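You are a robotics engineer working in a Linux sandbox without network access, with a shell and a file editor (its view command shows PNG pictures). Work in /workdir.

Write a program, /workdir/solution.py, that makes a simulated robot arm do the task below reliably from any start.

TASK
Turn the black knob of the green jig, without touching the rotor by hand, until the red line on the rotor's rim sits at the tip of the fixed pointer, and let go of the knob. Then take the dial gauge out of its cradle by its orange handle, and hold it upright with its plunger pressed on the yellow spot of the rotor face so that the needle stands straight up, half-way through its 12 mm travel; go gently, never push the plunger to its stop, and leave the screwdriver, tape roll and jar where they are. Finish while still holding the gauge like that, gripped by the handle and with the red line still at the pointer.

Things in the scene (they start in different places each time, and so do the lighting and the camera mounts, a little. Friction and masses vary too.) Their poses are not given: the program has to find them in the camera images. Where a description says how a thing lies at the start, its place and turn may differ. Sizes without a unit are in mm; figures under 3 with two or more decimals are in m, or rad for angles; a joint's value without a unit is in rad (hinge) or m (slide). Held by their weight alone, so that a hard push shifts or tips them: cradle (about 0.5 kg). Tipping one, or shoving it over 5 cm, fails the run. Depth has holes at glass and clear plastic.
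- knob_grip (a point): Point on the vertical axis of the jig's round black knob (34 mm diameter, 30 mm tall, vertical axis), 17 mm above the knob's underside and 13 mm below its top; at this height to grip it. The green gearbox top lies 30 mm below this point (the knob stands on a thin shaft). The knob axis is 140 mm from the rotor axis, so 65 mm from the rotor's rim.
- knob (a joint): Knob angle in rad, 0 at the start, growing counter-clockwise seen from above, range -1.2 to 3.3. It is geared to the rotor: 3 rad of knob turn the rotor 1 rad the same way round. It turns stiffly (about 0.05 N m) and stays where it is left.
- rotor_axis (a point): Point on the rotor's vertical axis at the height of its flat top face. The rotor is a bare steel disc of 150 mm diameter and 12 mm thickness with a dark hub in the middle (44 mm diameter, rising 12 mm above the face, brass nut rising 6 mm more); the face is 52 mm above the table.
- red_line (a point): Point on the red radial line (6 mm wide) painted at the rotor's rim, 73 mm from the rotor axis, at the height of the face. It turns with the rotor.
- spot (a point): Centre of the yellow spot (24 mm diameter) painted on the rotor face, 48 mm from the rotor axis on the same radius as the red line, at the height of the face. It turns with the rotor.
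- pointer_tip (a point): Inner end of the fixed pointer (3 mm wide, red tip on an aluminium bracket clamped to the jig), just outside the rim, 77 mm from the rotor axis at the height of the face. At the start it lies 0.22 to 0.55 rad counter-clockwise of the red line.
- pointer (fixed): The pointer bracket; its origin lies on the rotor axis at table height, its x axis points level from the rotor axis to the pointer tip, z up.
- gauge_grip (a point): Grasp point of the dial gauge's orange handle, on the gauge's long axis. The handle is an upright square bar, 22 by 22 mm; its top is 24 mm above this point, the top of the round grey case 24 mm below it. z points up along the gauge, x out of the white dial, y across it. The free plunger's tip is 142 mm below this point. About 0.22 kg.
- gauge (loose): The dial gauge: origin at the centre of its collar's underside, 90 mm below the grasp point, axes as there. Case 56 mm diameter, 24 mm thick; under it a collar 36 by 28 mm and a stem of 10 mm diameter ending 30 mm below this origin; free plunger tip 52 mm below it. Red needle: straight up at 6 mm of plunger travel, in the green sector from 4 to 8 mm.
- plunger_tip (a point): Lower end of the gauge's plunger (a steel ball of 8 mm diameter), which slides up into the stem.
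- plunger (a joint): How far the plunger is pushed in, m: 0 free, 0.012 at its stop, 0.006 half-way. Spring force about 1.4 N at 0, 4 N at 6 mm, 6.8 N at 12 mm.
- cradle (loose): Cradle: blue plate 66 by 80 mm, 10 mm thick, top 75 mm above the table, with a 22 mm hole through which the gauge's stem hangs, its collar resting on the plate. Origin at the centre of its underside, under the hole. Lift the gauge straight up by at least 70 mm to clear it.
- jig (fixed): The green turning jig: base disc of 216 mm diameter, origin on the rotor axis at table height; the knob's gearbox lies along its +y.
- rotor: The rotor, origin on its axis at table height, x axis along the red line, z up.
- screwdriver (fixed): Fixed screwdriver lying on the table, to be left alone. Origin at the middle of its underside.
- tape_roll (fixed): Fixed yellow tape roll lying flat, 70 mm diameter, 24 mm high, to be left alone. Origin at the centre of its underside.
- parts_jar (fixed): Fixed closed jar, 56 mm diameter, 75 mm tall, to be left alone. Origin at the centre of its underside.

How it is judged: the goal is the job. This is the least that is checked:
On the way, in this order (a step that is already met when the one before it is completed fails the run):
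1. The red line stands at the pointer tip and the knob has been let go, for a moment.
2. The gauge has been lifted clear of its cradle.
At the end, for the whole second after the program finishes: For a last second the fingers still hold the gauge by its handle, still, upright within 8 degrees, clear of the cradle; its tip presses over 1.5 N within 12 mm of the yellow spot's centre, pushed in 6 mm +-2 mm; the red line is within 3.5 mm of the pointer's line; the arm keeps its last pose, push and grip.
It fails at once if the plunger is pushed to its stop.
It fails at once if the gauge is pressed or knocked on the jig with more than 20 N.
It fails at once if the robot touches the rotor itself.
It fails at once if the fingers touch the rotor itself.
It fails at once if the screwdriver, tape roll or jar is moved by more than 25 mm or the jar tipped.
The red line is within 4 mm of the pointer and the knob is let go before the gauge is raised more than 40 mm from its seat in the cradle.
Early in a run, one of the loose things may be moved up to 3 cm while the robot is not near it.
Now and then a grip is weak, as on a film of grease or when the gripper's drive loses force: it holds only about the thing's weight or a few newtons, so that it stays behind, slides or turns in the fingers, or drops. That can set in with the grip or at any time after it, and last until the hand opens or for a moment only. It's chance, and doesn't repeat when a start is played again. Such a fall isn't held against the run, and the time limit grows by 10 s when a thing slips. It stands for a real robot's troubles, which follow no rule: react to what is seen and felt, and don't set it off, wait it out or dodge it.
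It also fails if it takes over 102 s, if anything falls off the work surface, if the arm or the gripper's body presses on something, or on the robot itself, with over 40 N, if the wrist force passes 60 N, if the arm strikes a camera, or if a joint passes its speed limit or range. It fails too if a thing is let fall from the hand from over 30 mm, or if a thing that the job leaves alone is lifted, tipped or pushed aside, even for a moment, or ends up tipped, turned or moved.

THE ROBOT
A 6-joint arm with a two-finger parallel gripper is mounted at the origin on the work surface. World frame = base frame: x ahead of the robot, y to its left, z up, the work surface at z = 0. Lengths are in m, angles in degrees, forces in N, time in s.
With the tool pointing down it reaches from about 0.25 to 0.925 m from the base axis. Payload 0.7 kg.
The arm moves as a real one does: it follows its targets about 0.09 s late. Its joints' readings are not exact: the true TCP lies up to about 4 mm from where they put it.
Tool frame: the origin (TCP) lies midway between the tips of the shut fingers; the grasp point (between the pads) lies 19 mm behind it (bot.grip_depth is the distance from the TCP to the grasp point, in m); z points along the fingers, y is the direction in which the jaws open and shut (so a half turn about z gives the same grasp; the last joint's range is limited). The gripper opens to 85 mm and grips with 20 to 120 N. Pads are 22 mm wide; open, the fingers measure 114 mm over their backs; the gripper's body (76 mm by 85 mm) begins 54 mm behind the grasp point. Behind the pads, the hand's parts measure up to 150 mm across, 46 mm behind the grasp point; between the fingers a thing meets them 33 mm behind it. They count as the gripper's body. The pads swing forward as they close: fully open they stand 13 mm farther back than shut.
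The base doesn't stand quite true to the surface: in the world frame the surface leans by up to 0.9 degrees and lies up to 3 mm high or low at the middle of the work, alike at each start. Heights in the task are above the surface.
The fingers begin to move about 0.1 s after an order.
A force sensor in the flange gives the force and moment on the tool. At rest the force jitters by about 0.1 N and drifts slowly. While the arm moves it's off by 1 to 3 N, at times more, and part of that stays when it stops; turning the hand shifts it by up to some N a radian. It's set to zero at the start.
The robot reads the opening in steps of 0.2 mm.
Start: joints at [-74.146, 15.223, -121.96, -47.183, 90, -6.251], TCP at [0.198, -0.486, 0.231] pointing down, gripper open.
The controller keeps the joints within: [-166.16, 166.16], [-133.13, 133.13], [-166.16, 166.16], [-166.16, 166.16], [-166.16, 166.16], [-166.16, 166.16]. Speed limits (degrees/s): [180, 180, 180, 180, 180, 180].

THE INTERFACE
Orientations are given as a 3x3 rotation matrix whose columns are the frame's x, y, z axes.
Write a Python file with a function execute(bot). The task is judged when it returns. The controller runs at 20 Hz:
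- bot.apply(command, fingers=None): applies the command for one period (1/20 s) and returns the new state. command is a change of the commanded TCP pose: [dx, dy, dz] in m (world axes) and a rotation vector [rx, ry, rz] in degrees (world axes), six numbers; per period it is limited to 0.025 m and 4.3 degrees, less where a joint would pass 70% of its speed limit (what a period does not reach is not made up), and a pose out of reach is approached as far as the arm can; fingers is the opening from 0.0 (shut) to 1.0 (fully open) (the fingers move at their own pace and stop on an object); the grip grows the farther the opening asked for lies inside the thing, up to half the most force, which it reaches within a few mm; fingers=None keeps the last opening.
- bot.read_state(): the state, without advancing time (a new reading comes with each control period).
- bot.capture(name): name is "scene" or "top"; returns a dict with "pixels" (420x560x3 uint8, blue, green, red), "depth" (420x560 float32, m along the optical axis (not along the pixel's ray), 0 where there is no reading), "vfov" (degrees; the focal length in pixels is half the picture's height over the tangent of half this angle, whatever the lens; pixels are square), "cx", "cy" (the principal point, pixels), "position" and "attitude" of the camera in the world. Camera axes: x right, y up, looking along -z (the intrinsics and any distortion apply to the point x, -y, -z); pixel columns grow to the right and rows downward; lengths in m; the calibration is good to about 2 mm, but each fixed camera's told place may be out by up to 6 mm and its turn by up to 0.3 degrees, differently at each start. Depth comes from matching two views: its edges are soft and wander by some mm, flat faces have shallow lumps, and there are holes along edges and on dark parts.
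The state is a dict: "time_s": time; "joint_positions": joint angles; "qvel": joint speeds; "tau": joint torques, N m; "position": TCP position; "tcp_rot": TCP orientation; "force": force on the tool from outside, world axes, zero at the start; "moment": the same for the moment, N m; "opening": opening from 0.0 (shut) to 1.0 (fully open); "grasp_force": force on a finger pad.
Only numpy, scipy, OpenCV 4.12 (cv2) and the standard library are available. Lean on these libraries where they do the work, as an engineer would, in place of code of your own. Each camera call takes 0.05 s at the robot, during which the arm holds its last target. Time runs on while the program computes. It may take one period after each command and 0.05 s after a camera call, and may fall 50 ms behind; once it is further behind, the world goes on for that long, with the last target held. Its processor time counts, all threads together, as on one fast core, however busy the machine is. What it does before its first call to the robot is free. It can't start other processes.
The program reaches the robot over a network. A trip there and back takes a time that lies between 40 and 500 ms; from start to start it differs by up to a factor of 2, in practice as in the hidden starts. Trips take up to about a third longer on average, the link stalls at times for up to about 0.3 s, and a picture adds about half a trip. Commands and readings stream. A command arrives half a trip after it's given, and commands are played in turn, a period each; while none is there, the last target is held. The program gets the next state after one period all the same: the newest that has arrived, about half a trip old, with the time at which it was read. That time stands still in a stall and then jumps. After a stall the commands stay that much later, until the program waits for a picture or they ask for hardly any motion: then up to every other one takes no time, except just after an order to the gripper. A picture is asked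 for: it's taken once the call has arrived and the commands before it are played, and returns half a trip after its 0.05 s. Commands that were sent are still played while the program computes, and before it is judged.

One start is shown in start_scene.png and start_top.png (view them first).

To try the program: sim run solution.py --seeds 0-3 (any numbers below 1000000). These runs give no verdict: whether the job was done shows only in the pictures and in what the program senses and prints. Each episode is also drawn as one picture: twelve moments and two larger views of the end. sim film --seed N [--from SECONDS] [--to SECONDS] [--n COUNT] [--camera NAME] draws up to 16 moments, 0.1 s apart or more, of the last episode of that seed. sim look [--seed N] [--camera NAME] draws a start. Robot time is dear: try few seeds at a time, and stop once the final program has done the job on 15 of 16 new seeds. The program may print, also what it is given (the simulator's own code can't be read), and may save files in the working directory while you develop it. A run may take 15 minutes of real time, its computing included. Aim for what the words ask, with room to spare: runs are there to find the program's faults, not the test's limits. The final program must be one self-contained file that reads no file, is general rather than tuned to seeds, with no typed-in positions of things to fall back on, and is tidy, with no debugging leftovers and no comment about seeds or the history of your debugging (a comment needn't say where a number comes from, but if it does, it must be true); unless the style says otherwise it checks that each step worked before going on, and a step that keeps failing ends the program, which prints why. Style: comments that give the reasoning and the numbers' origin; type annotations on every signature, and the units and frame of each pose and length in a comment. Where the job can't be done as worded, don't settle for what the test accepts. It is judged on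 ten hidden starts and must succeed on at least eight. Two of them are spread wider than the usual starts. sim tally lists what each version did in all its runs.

View /workdir/start_scene.png

View /workdir/start_top.png

```bash
cd /workdir; ls -la; sim --help; sim run --help; sim look --help; sim film --help; nproc; python3 -V
```

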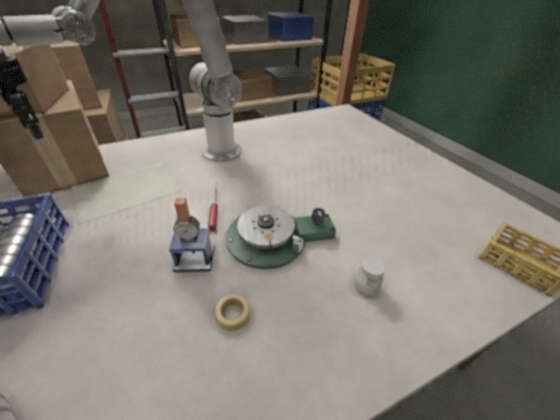

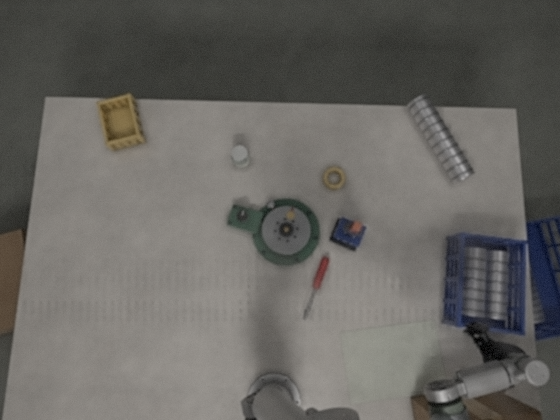

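```text
total 584
drwxr-xr-x  3 agent agent   4096 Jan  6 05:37 .
drwxr-xr-x 23 root  root    4096 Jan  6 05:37 ..
drwxr-xr-x  2 agent agent   4096 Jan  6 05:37 pics
-rw-r--r--  1 agent agent 294644 Jan  1  1970 start_scene.png
-rw-r--r--  1 agent agent 290178 Jan  1  1970 start_top.png
usage: sim [-h] {run,look,film,tally} ...

positional arguments:
  {run,look,film,tally}

options:
  -h, --help            show this help message and exit
usage: sim run [-h] [--seeds SEEDS] [--film] program

positional arguments:
  program

options:
  -h, --help     show this help message and exit
  --seeds SEEDS
  --film
usage: sim look [-h] [--seed SEED] [--camera CAMERA]

options:
  -h, --help       show this help message and exit
  --seed SEED
  --camera CAMERA
usage: sim film [-h] [--seed SEED] [--from START] [--to STOP] [--n N]
                [--camera CAMERA]

options:
  -h, --help       show this help message and exit
  --seed SEED
  --from START
  --to STOP
  --n N
  --camera CAMERA
4
Python 3.13.15
```

```bash
cd /workdir; mkdir -p data; cat > grab.py <<'E'
import numpy as np, pickle, time, os
def execute(bot):
    s=bot.read_state()
    out={'state':s,'top':[],'scene':[]}
    for i in range(4):
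        for n in ('top','scene'):
            out[n].append(bot.capture(n))
    s=bot.apply([0]*6)
    print(s, bot.grip_depth,[a for a in dir(bot) if a[0]!='_'])
    for n in ('top','scene'):
        print({k:v for k,v in out[n][0].items() if k not in('pixels','depth')})
    p=out['top'][0]['position']
    name='data/g_%d.pkl'%(abs(hash(tuple(np.round(p,6))))%100000)
    print(name)
    pickle.dump(out,open(name,'wb'))
E
time sim run grab.py --seeds 0-5; ls data pics
```

```text
seed 0: ran (3.36 s)
  peaks (forces smoothed over 0.04 s; joint_speed as a share of its limit): {'wrist_N': 0.02, 'joint_speed': 0.0}
  printed:
    {'time_s': 1.9333, 'joint_positions': array([ -74.14629097,   15.2527295 , -121.98663592,  -47.16228097,
             90.00043929,   -6.25102534]), 'qvel': array([-0.0413052 , -0.04716417,  0.10873862,  0.22322236, -0.00939253,
           -0.05834322]), 'tau': array([ -0.14495435, -16.8034874 ,   9.17856023,  -2.49329293,
             0.0182207 ,   0.03193754]), 'position': array([ 0.19746703, -0.48610136,  0.23078823]), 'tcp_rot': array([[ 3.76300576e-01, -9.26497570e-01, -3.60157466e-04],
           [-9.26496676e-01, -3.76300717e-01,  1.29629641e-03],
           [-1.33654298e-03, -1.54112390e-04, -9.99999095e-01]]), 'force': array([ 0.21193126,  0.05971254, -0.00334967]), 'moment': array([-0.00554805, -0.01847393,  0.00124197]), 'grasp_force': 0.0, 'opening': 1.0003747072599531} 0.0187 ['PlanningError', 'apply', 'capture', 'grip_depth', 'read_state']
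    {'vfov': 56.25271151003012, 'cx': 281.95049272703716, 'cy': 214.91552367179347, 'position': array([ 0.31695294, -0.00564976,  1.23636479]), 'attitude': array([[-7.29591953e-03,  9.79850666e-01, -1.99598203e-01],
           [-9.99973289e-01, -7.06207847e-03,  1.88349572e-03],
           [ 4.35966359e-04,  1.99606613e-01,  9.79876018e-01]])}
    {'vfov': 74.0, 'cx': 275.5474111528375, 'cy': 206.0632987105979, 'position': array([ 0.97994382, -0.22966983,  0.57228514]), 'attitude': array([[ 0.45972457, -0.60180304,  0.65305927],
           [ 0.8880234 ,  0.30470733, -0.34433687],
           [ 0.00823103,  0.73823204,  0.67449663]])}
    data/g_139.pkl
seed 1: ran (3.14 s)
  peaks (forces smoothed over 0.04 s; joint_speed as a share of its limit): {'wrist_N': 0.02, 'joint_speed': 0.0}
  printed:
    {'time_s': 1.725, 'joint_positions': array([ -74.14621694,   15.25275767, -121.98661174,  -47.16235813,
             90.00048461,   -6.2509102 ]), 'qvel': array([ 0.00342496, -0.08624832, -0.01517748, -0.14884774,  0.02368168,
           -0.04599474]), 'tau': array([-1.00631931e-01, -1.68273305e+01,  9.17359841e+00, -2.50770239e+00,
           -2.62866223e-02,  9.94112834e-05]), 'position': array([ 0.19746796, -0.48610151,  0.23078837]), 'tcp_rot': array([[ 3.76299912e-01, -9.26497840e-01, -3.59049351e-04],
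           [-9.26496948e-01, -3.76300051e-01,  1.29528372e-03],
           [-1.33518786e-03, -1.54757020e-04, -9.99999097e-01]]), 'force': array([-0.05166351, -0.09040651,  0.05143127]), 'moment': array([-0.00748403,  0.01376316,  0.00221808]), 'grasp_force': 0.0, 'opening': 1.0003747072599531} 0.0187 ['PlanningError', 'apply', 'capture', 'grip_depth', 'read_state']
    {'vfov': 56.25271151003012, 'cx': 281.95049272703716, 'cy': 214.91552367179347, 'position': array([0.2992956 , 0.00489756, 1.2573102 ]), 'attitude': array([[-0.04161694,  0.97732225, -0.20762769],
           [-0.99907543, -0.0429492 , -0.00191085],
           [-0.01078496,  0.2073562 ,  0.97820606]])}
    {'vfov': 74.0, 'cx': 275.5474111528375, 'cy': 206.0632987105979, 'position': array([ 0.98301374, -0.25103749,  0.533906  ]), 'attitude': array([[ 0.50075128, -0.55324428,  0.66570933],
           [ 0.86549658,  0.30864924, -0.39452669],
           [ 0.01279895,  0.7737289 ,  0.63338754]])}
    data/g_29274.pkl
seed 2: ran (2.87 s)
  peaks (forces smoothed over 0.04 s; joint_speed as a share of its limit): {'wrist_N': 0.02, 'joint_speed': 0.0}
  printed:
    {'time_s': 1.4833, 'joint_positions': array([ -74.14619098,   15.25281633, -121.98669417,  -47.16228422,
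             90.00039861,   -6.25098693]), 'qvel': array([ 0.01109187, -0.00716533, -0.02698943,  0.12402934, -0.00542245,
           -0.12587152]), 'tau': array([ -0.10218014, -16.77829999,   9.17047059,  -2.49773587,
            -0.01797894,   0.03139408]), 'position': array([ 0.1974676 , -0.48610057,  0.23078704]), 'tcp_rot': array([[ 3.76301571e-01, -9.26497165e-01, -3.61518947e-04],
           [-9.26496268e-01, -3.76301713e-01,  1.29848317e-03],
           [-1.33908118e-03, -1.53675303e-04, -9.99999092e-01]]), 'force': array([ 0.14464574, -0.30646533,  0.13232685]), 'moment': array([0.00192985, 0.01079169, 0.00014693]), 'grasp_force': 0.0, 'opening': 1.0003747072599531} 0.0187 ['PlanningError', 'apply', 'capture', 'grip_depth', 'read_state']
    {'vfov': 56.25271151003012, 'cx': 281.95049272703716, 'cy': 214.91552367179347, 'position': array([0.31068637, 0.02184642, 1.26272217]), 'attitude': array([[ 0.01414548,  0.97905008, -0.20312764],
           [-0.99953944,  0.01930019,  0.02341823],
           [ 0.02684802,  0.20270283,  0.97887218]])}
    {'vfov': 74.0, 'cx': 275.5474111528375, 'cy': 206.0632987105979, 'position': array([ 0.99935414, -0.2234959 ,  0.55820129]), 'attitude': array([[ 0.44003765, -0.5971241 ,  0.67067852],
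           [ 0.89789005,  0.30311147, -0.31924425],
           [-0.01266191,  0.74267506,  0.66953225]])}
    data/g_82928.pkl
seed 3: ran (3.5 s)
  peaks (forces smoothed over 0.04 s; joint_speed as a share of its limit): {'wrist_N': 0.02, 'joint_speed': 0.0}
  printed:
    {'time_s': 2.0667, 'joint_positions': array([ -74.14608952,   15.25290201, -121.98668358,  -47.16228321,
             90.00051974,   -6.25099386]), 'qvel': array([-0.04744783, -0.16192494, -0.06871814,  0.03502061, -0.11943701,
           -0.06151173]), 'tau': array([-9.16326656e-02, -1.68275448e+01,  9.18015738e+00, -2.49953414e+00,
            1.57905136e-02, -6.74212165e-03]), 'position': array([ 0.19746891, -0.48610014,  0.23078633]), 'tcp_rot': array([[ 3.76303323e-01, -9.26496454e-01, -3.59850379e-04],
           [-9.26495555e-01, -3.76303463e-01,  1.30033777e-03],
           [-1.34017127e-03, -1.55921646e-04, -9.99999090e-01]]), 'force': array([-0.37421246, -0.16186349, -0.03876761]), 'moment': array([-0.00574242, -0.00381008,  0.00408082]), 'grasp_force': 0.0, 'opening': 1.0003747072599531} 0.0187 ['PlanningError', 'apply', 'capture', 'grip_depth', 'read_state']
    {'vfov': 56.25271151003012, 'cx': 281.95049272703716, 'cy': 214.91552367179347, 'position': array([0.32370927, 0.00504703, 1.26370618]), 'attitude': array([[ 0.02316127,  0.9846012 , -0.17327442],
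           [-0.99970406,  0.02152021, -0.01134382],
           [-0.00744024,  0.17348588,  0.98480825]])}
    {'vfov': 74.0, 'cx': 275.5474111528375, 'cy': 206.0632987105979, 'position': array([ 0.99856888, -0.23893815,  0.559452  ]), 'attitude': array([[ 4.57971499e-01, -5.92396067e-01,  6.62818984e-01],
           [ 8.88966445e-01,  3.05920400e-01, -3.40809872e-01],
           [-8.75420700e-04,  7.45305044e-01,  6.66723050e-01]])}
    data/g_99721.pkl
seed 4: ran (2.87 s)
  peaks (forces smoothed over 0.04 s; joint_speed as a share of its limit): {'wrist_N': 0.02, 'joint_speed': 0.0}
  printed:
    {'time_s': 1.475, 'joint_positions': array([ -74.14619826,   15.25284033, -121.98657752,  -47.16222756,
             90.00051358,   -6.25101847]), 'qvel': array([-0.14460878, -0.00538355, -0.04360019,  0.04321411,  0.02835051,
            0.18724362]), 'tau': array([-1.21990575e-01, -1.68153744e+01,  9.21054145e+00, -2.50859820e+00,
            3.41385781e-03, -2.23014629e-02]), 'position': array([ 0.19746815, -0.48610118,  0.23078747]), 'tcp_rot': array([[ 3.76301963e-01, -9.26497007e-01, -3.59417019e-04],
           [-9.26496110e-01, -3.76302103e-01,  1.29842712e-03],
           [-1.33823822e-03, -1.55602204e-04, -9.99999092e-01]]), 'force': array([-0.27520718,  0.01902866, -0.0707329 ]), 'moment': array([ 0.00116038,  0.00807688, -0.00141288]), 'grasp_force': 0.0, 'opening': 1.0003747072599531} 0.0187 ['PlanningError', 'apply', 'capture', 'grip_depth', 'read_state']
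    {'vfov': 56.25271151003012, 'cx': 281.95049272703716, 'cy': 214.91552367179347, 'position': array([ 0.30032728, -0.00820941,  1.26069084]), 'attitude': array([[ 0.09292321,  0.97356474, -0.20865518],
           [-0.9956688 ,  0.09148808, -0.01654007],
           [ 0.00298664,  0.20928841,  0.9778494 ]])}
    {'vfov': 74.0, 'cx': 275.5474111528375, 'cy': 206.0632987105979, 'position': array([ 0.99614276, -0.21385484,  0.559105  ]), 'attitude': array([[ 0.44995713, -0.56877092,  0.68850434],
           [ 0.8930399 ,  0.29026361, -0.34384121],
           [-0.00428087,  0.76957565,  0.63854131]])}
    data/g_4413.pkl
seed 5: ran (3.47 s)
  peaks (forces smoothed over 0.04 s; joint_speed as a share of its limit): {'wrist_N': 0.02, 'joint_speed': 0.0}
  printed:
    {'time_s': 2.0333, 'joint_positions': array([ -74.14627511,   15.25278818, -121.98665825,  -47.16220477,
             90.00044483,   -6.25089764]), 'qvel': array([ 0.05349752,  0.03504772, -0.07180605,  0.22955115,  0.02464551,
           -0.0532381 ]), 'tau': array([-1.46103952e-01, -1.68494604e+01,  9.19081671e+00, -2.53191182e+00,
           -2.70358735e-02, -1.58950839e-02]), 'position': array([ 0.19746705, -0.48610082,  0.23078732]), 'tcp_rot': array([[ 3.76298766e-01, -9.26498305e-01, -3.60814429e-04],
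           [-9.26497407e-01, -3.76298908e-01,  1.29896235e-03],
           [-1.33926049e-03, -1.54504298e-04, -9.99999091e-01]]), 'force': array([-0.05769413,  0.1452565 ,  0.00294481]), 'moment': array([-0.01616096,  0.00803804, -0.00263272]), 'grasp_force': 0.0, 'opening': 1.0003747072599531} 0.0187 ['PlanningError', 'apply', 'capture', 'grip_depth', 'read_state']
    {'vfov': 56.25271151003012, 'cx': 281.95049272703716, 'cy': 214.91552367179347, 'position': array([0.30931298, 0.01675134, 1.2484581 ]), 'attitude': array([[-0.01613028,  0.9805514 , -0.1955985 ],
           [-0.99975589, -0.01286275,  0.01796412],
           [ 0.0150988 ,  0.19584052,  0.98051951]])}
    {'vfov': 74.0, 'cx': 275.5474111528375, 'cy': 206.0632987105979, 'position': array([ 0.98637715, -0.24185772,  0.55819016]), 'attitude': array([[ 0.47286113, -0.58790438,  0.65633131],
           [ 0.88091889,  0.29884935, -0.36697543],
           [ 0.01960228,  0.75170307,  0.65921032]])}
    data/g_87295.pkl
seed 0 drawn, picture: /workdir/pics/film_6_0.png
seed 1 drawn, picture: /workdir/pics/film_6_1.png
seed 2 drawn, picture: /workdir/pics/film_6_2.png
seed 3 drawn, picture: /workdir/pics/film_6_3.png
seed 4 drawn, picture: /workdir/pics/film_6_4.png
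seed 5 drawn, picture: /workdir/pics/film_6_5.png
6 run
data:
g_139.pkl
g_29274.pkl
g_4413.pkl
g_82928.pkl
g_87295.pkl
g_99721.pkl

pics:
film_6_0.png
film_6_1.png
film_6_2.png
film_6_3.png
film_6_4.png
film_6_5.png

real	0m11.743s
user	0m0.024s
sys	0m0.007s
```

```bash
cd /workdir/data; i=0; for n in 139 29274 82928 99721 4413 87295; do mv g_$n.pkl s$i.pkl; i=$((i+1)); done; cd ..
cat > u.py <<'E'
import numpy as np,pickle,cv2
def load(i): return pickle.load(open(f'data/s{i}.pkl','rb'))
def cloud(c,d=None):
    d=c['depth'] if d is None else d
    f=210/np.tan(np.radians(c['vfov'])/2)
    v,u=np.mgrid[:420,:560]
    P=np.stack([(u-c['cx'])/f*d,-(v-c['cy'])/f*d,-d],-1)
    return P@c['attitude'].T+c['position']
def proj(c,P):
    f=210/np.tan(np.radians(c['vfov'])/2)
    q=(np.asarray(P)-c['position'])@c['attitude']
    return np.stack([c['cx']+f*q[...,0]/-q[...,2],c['cy']-f*q[...,1]/-q[...,2]],-1)
E
cat > v.py <<'E'
from u import *
rows=[]
for i in range(6):
    D=load(i); rows.append(np.hstack([D['top'][0]['pixels'],D['scene'][0]['pixels']]))
cv2.imwrite('pics/a.png',np.vstack([np.hstack(rows[j:j+2]) for j in (0,2,4)]))
print(D['top'][0].keys())
E
python3 v.py
```

View /workdir/pics/a.png

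```text
dict_keys(['pixels', 'depth', 'vfov', 'cx', 'cy', 'position', 'attitude'])
```

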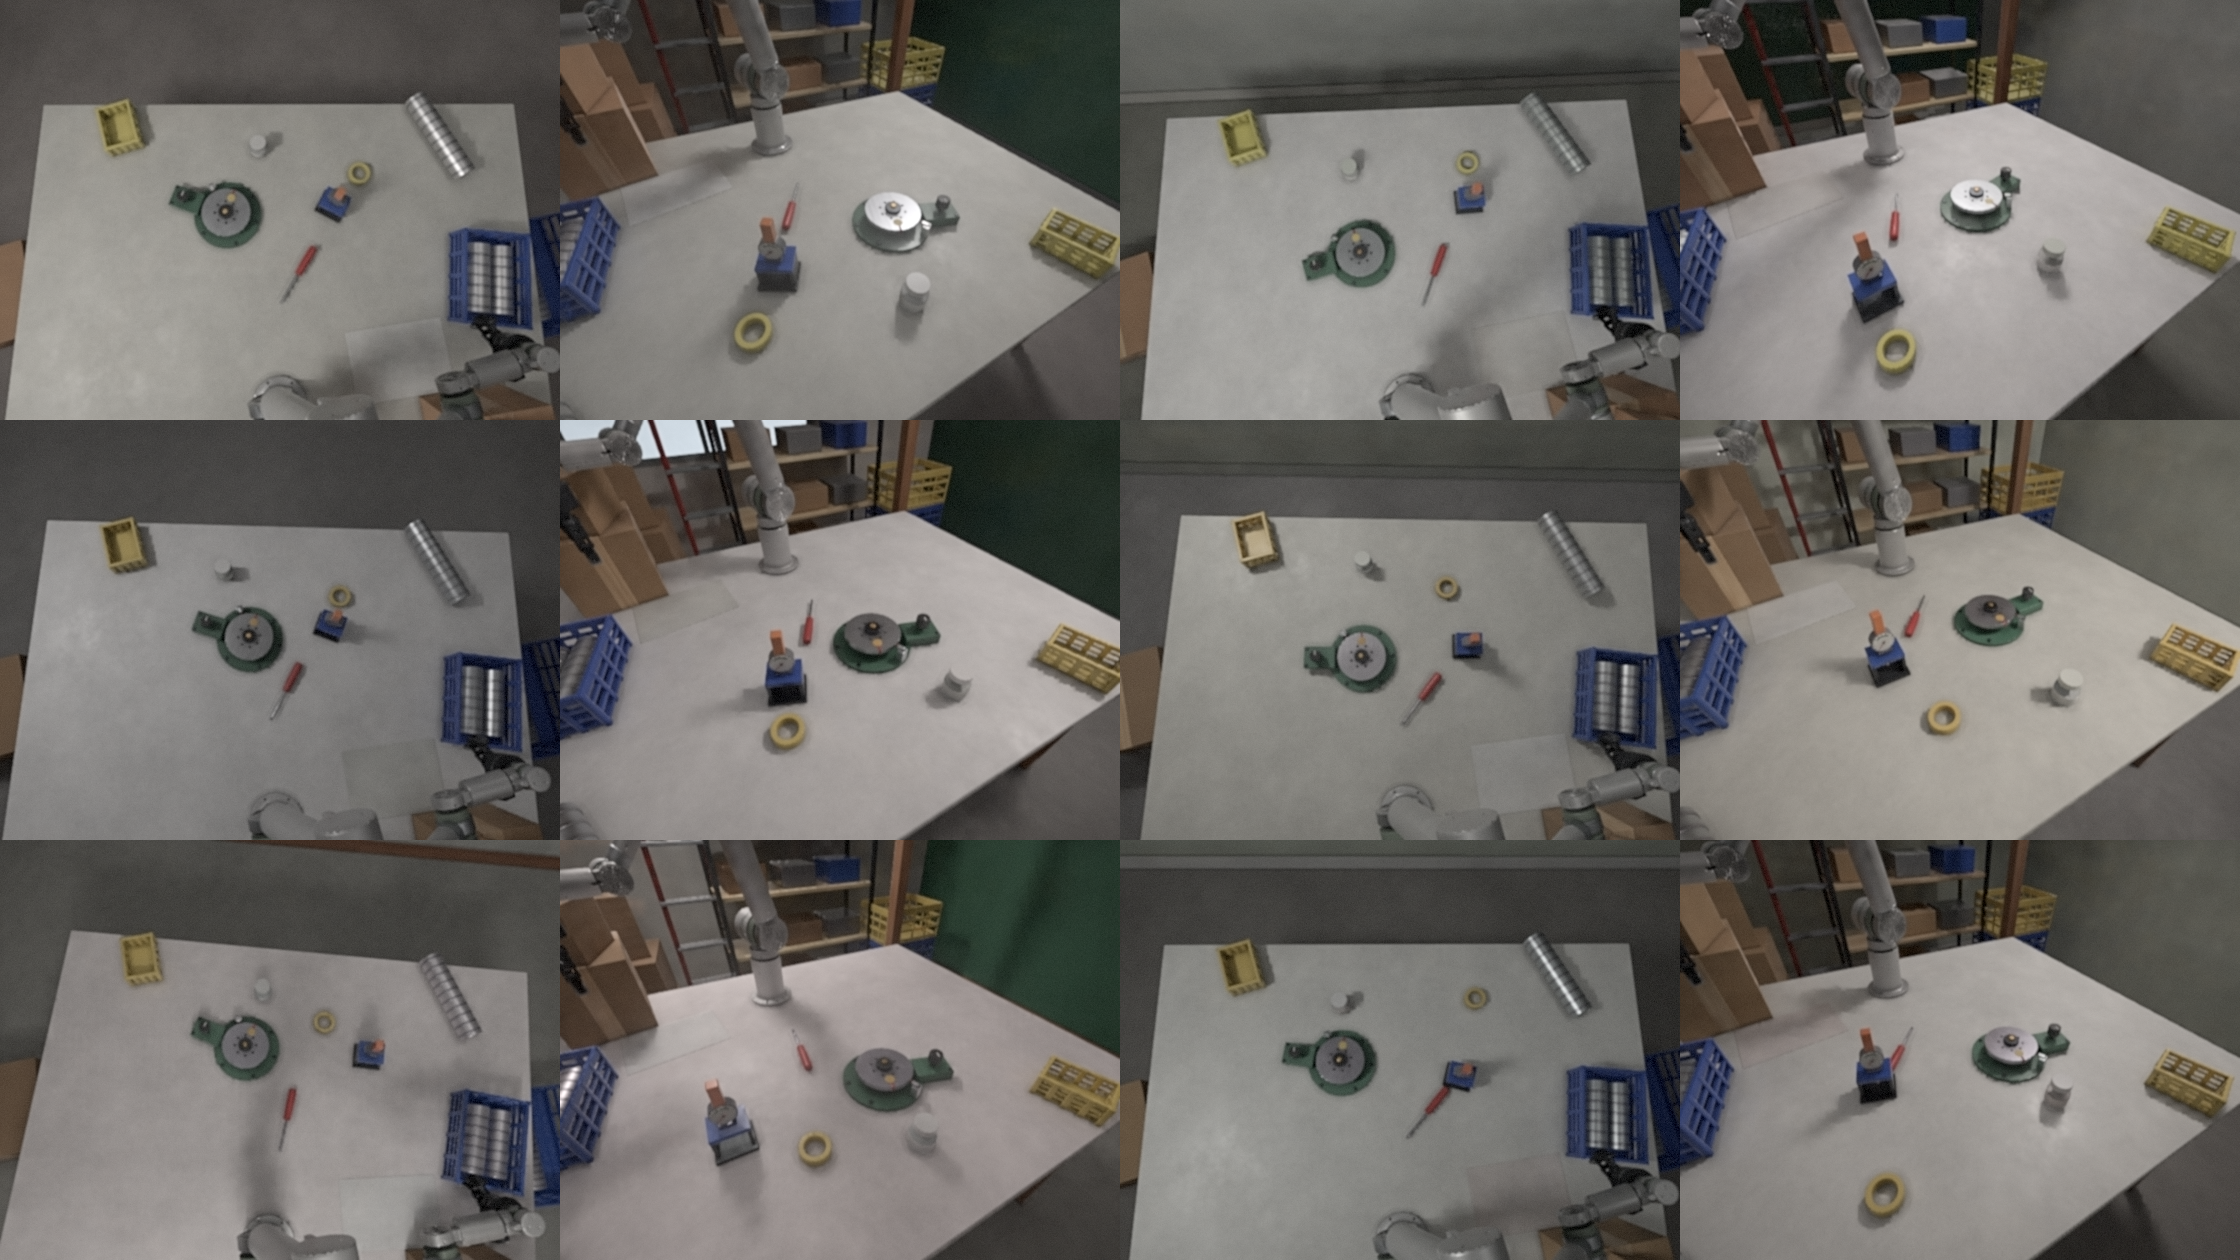

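```bash
cd /workdir; cat >> u.py <<'E'
def avg(L):
    c=dict(L[0]); c['pixels']=np.mean([x['pixels'] for x in L],0).astype(np.float32)
    d=np.array([x['depth'] for x in L]); n=(d>0).sum(0); c['depth']=(d.sum(0)/np.maximum(n,1)).astype(np.float32); return c
def rect(c,ctr,z,half=.12,res=.0005,img=None,interp=cv2.INTER_CUBIC):
    a=np.arange(-half,half,res); X,Y=np.meshgrid(ctr[0]-a,ctr[1]-a,indexing='ij')
    uv=proj(c,np.stack([X,Y,np.full_like(X,z)],-1)).astype(np.float32)
    return cv2.remap(c['pixels'] if img is None else img,uv[...,0],uv[...,1],interp)
def plane(c):
    P=cloud(c); m=(c['depth']>0)&(abs(P[...,2])<.03)&(P[...,0]>.25)&(P[...,0]<.8)&(abs(P[...,1])<.35)
    p=P[m]; A=np.c_[p[:,0]-.55,p[:,1],np.ones(len(p))]; k=np.ones(len(p),bool)
    for t in (.01,.005,.004,.004):
        w=np.linalg.lstsq(A[k],p[k,2],rcond=None)[0]; r=p[:,2]-A@w; k=abs(r)<t
    return w,r[k].std()
E
cat > v.py <<'E'
from u import *
rows=[];r2=[]
for i in range(6):
    D=load(i); t=avg(D['top']); s=avg(D['scene'])
    P=cloud(t); px=t['pixels']
    g=(px[...,1]>px[...,2]*1.25)&(px[...,1]>px[...,0]*1.1)&(P[...,2]>-.01)&(P[...,2]<.025)&(t['depth']>0)
    ctr=np.median(P[g],0)
    m=(np.linalg.norm(P[...,:2]-ctr[:2],axis=-1)<.12)&(abs(P[...,2]-.052)<.012); ctr=P[m].mean(0)
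    print(i,ctr,plane(t),plane(s), np.std(D['top'][0]['pixels'].astype(float)-D['top'][1]['pixels']), np.median(abs(D['top'][0]['depth']-D['top'][1]['depth'])))
    rows.append(np.hstack([rect(t,ctr,ctr[2]),rect(s,ctr,ctr[2])]))
    if i<2: r2.append(np.hstack([cv2.applyColorMap(np.clip((cloud(c)[...,2]+.015)/.03*255,0,255).astype(np.uint8),cv2.COLORMAP_JET)*(c['depth']>0)[...,None] for c in (t,s)]))
cv2.imwrite('pics/a.png',np.vstack([np.hstack(rows[j:j+2]) for j in (0,2,4)])*1.3)
cv2.imwrite('pics/b.png',np.vstack(r2))
E
python3 v.py
```

View /workdir/pics/a.png

View /workdir/pics/b.png

```text
0 [0.56530897 0.15915419 0.05426929] (array([0.00722406, 0.00242812, 0.00180433]), np.float64(0.0014949914827222745)) (array([0.00358435, 0.00438097, 0.00405199]), np.float64(0.0007899213332510063)) 2.8502012243313306 0.003101468
1 [0.44618246 0.14299281 0.04897718] (array([ 0.00550494,  0.00608428, -0.00372001]), np.float64(0.00153438810724869)) (array([ 0.00882574,  0.0039157 , -0.00590932]), np.float64(0.0007640070542676699)) 2.8540358203213927 0.0030806959
2 [0.54796059 0.08938134 0.05591608] (array([0.01057892, 0.00145533, 0.00415135]), np.float64(0.0015462046841159067)) (array([ 0.00849633,  0.00631763, -0.00502033]), np.float64(0.0008079191244915243)) 3.1900088350518905 0.003228128
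3 [0.45590738 0.13461904 0.05378906] (array([ 0.00761486, -0.00260179,  0.0028186 ]), np.float64(0.0015404353965411855)) (array([ 0.00907055, -0.00095669, -0.00310826]), np.float64(0.0008083936657435664)) 2.9886164172524285 0.0030992627
4 [0.57210682 0.13143428 0.04657764] (array([ 0.00549716,  0.0008322 , -0.00699654]), np.float64(0.0015471755665191773)) (array([0.00548828, 0.00187843, 0.00225054]), np.float64(0.0007994325407885787)) 2.8992323232990267 0.0032947958
5 [0.53363481 0.18568454 0.05080411] (array([ 0.00667164,  0.00108291, -0.00205923]), np.float64(0.0015317821960873724)) (array([ 0.00603768, -0.00089672, -0.00210115]), np.float64(0.0007823795199970296)) 3.221851071160681 0.0031513572
[ WARN:0@0.530] global loadsave.cpp:1063 imwrite_ Unsupported depth image for selected encoder is fallbacked to CV_8U.
```

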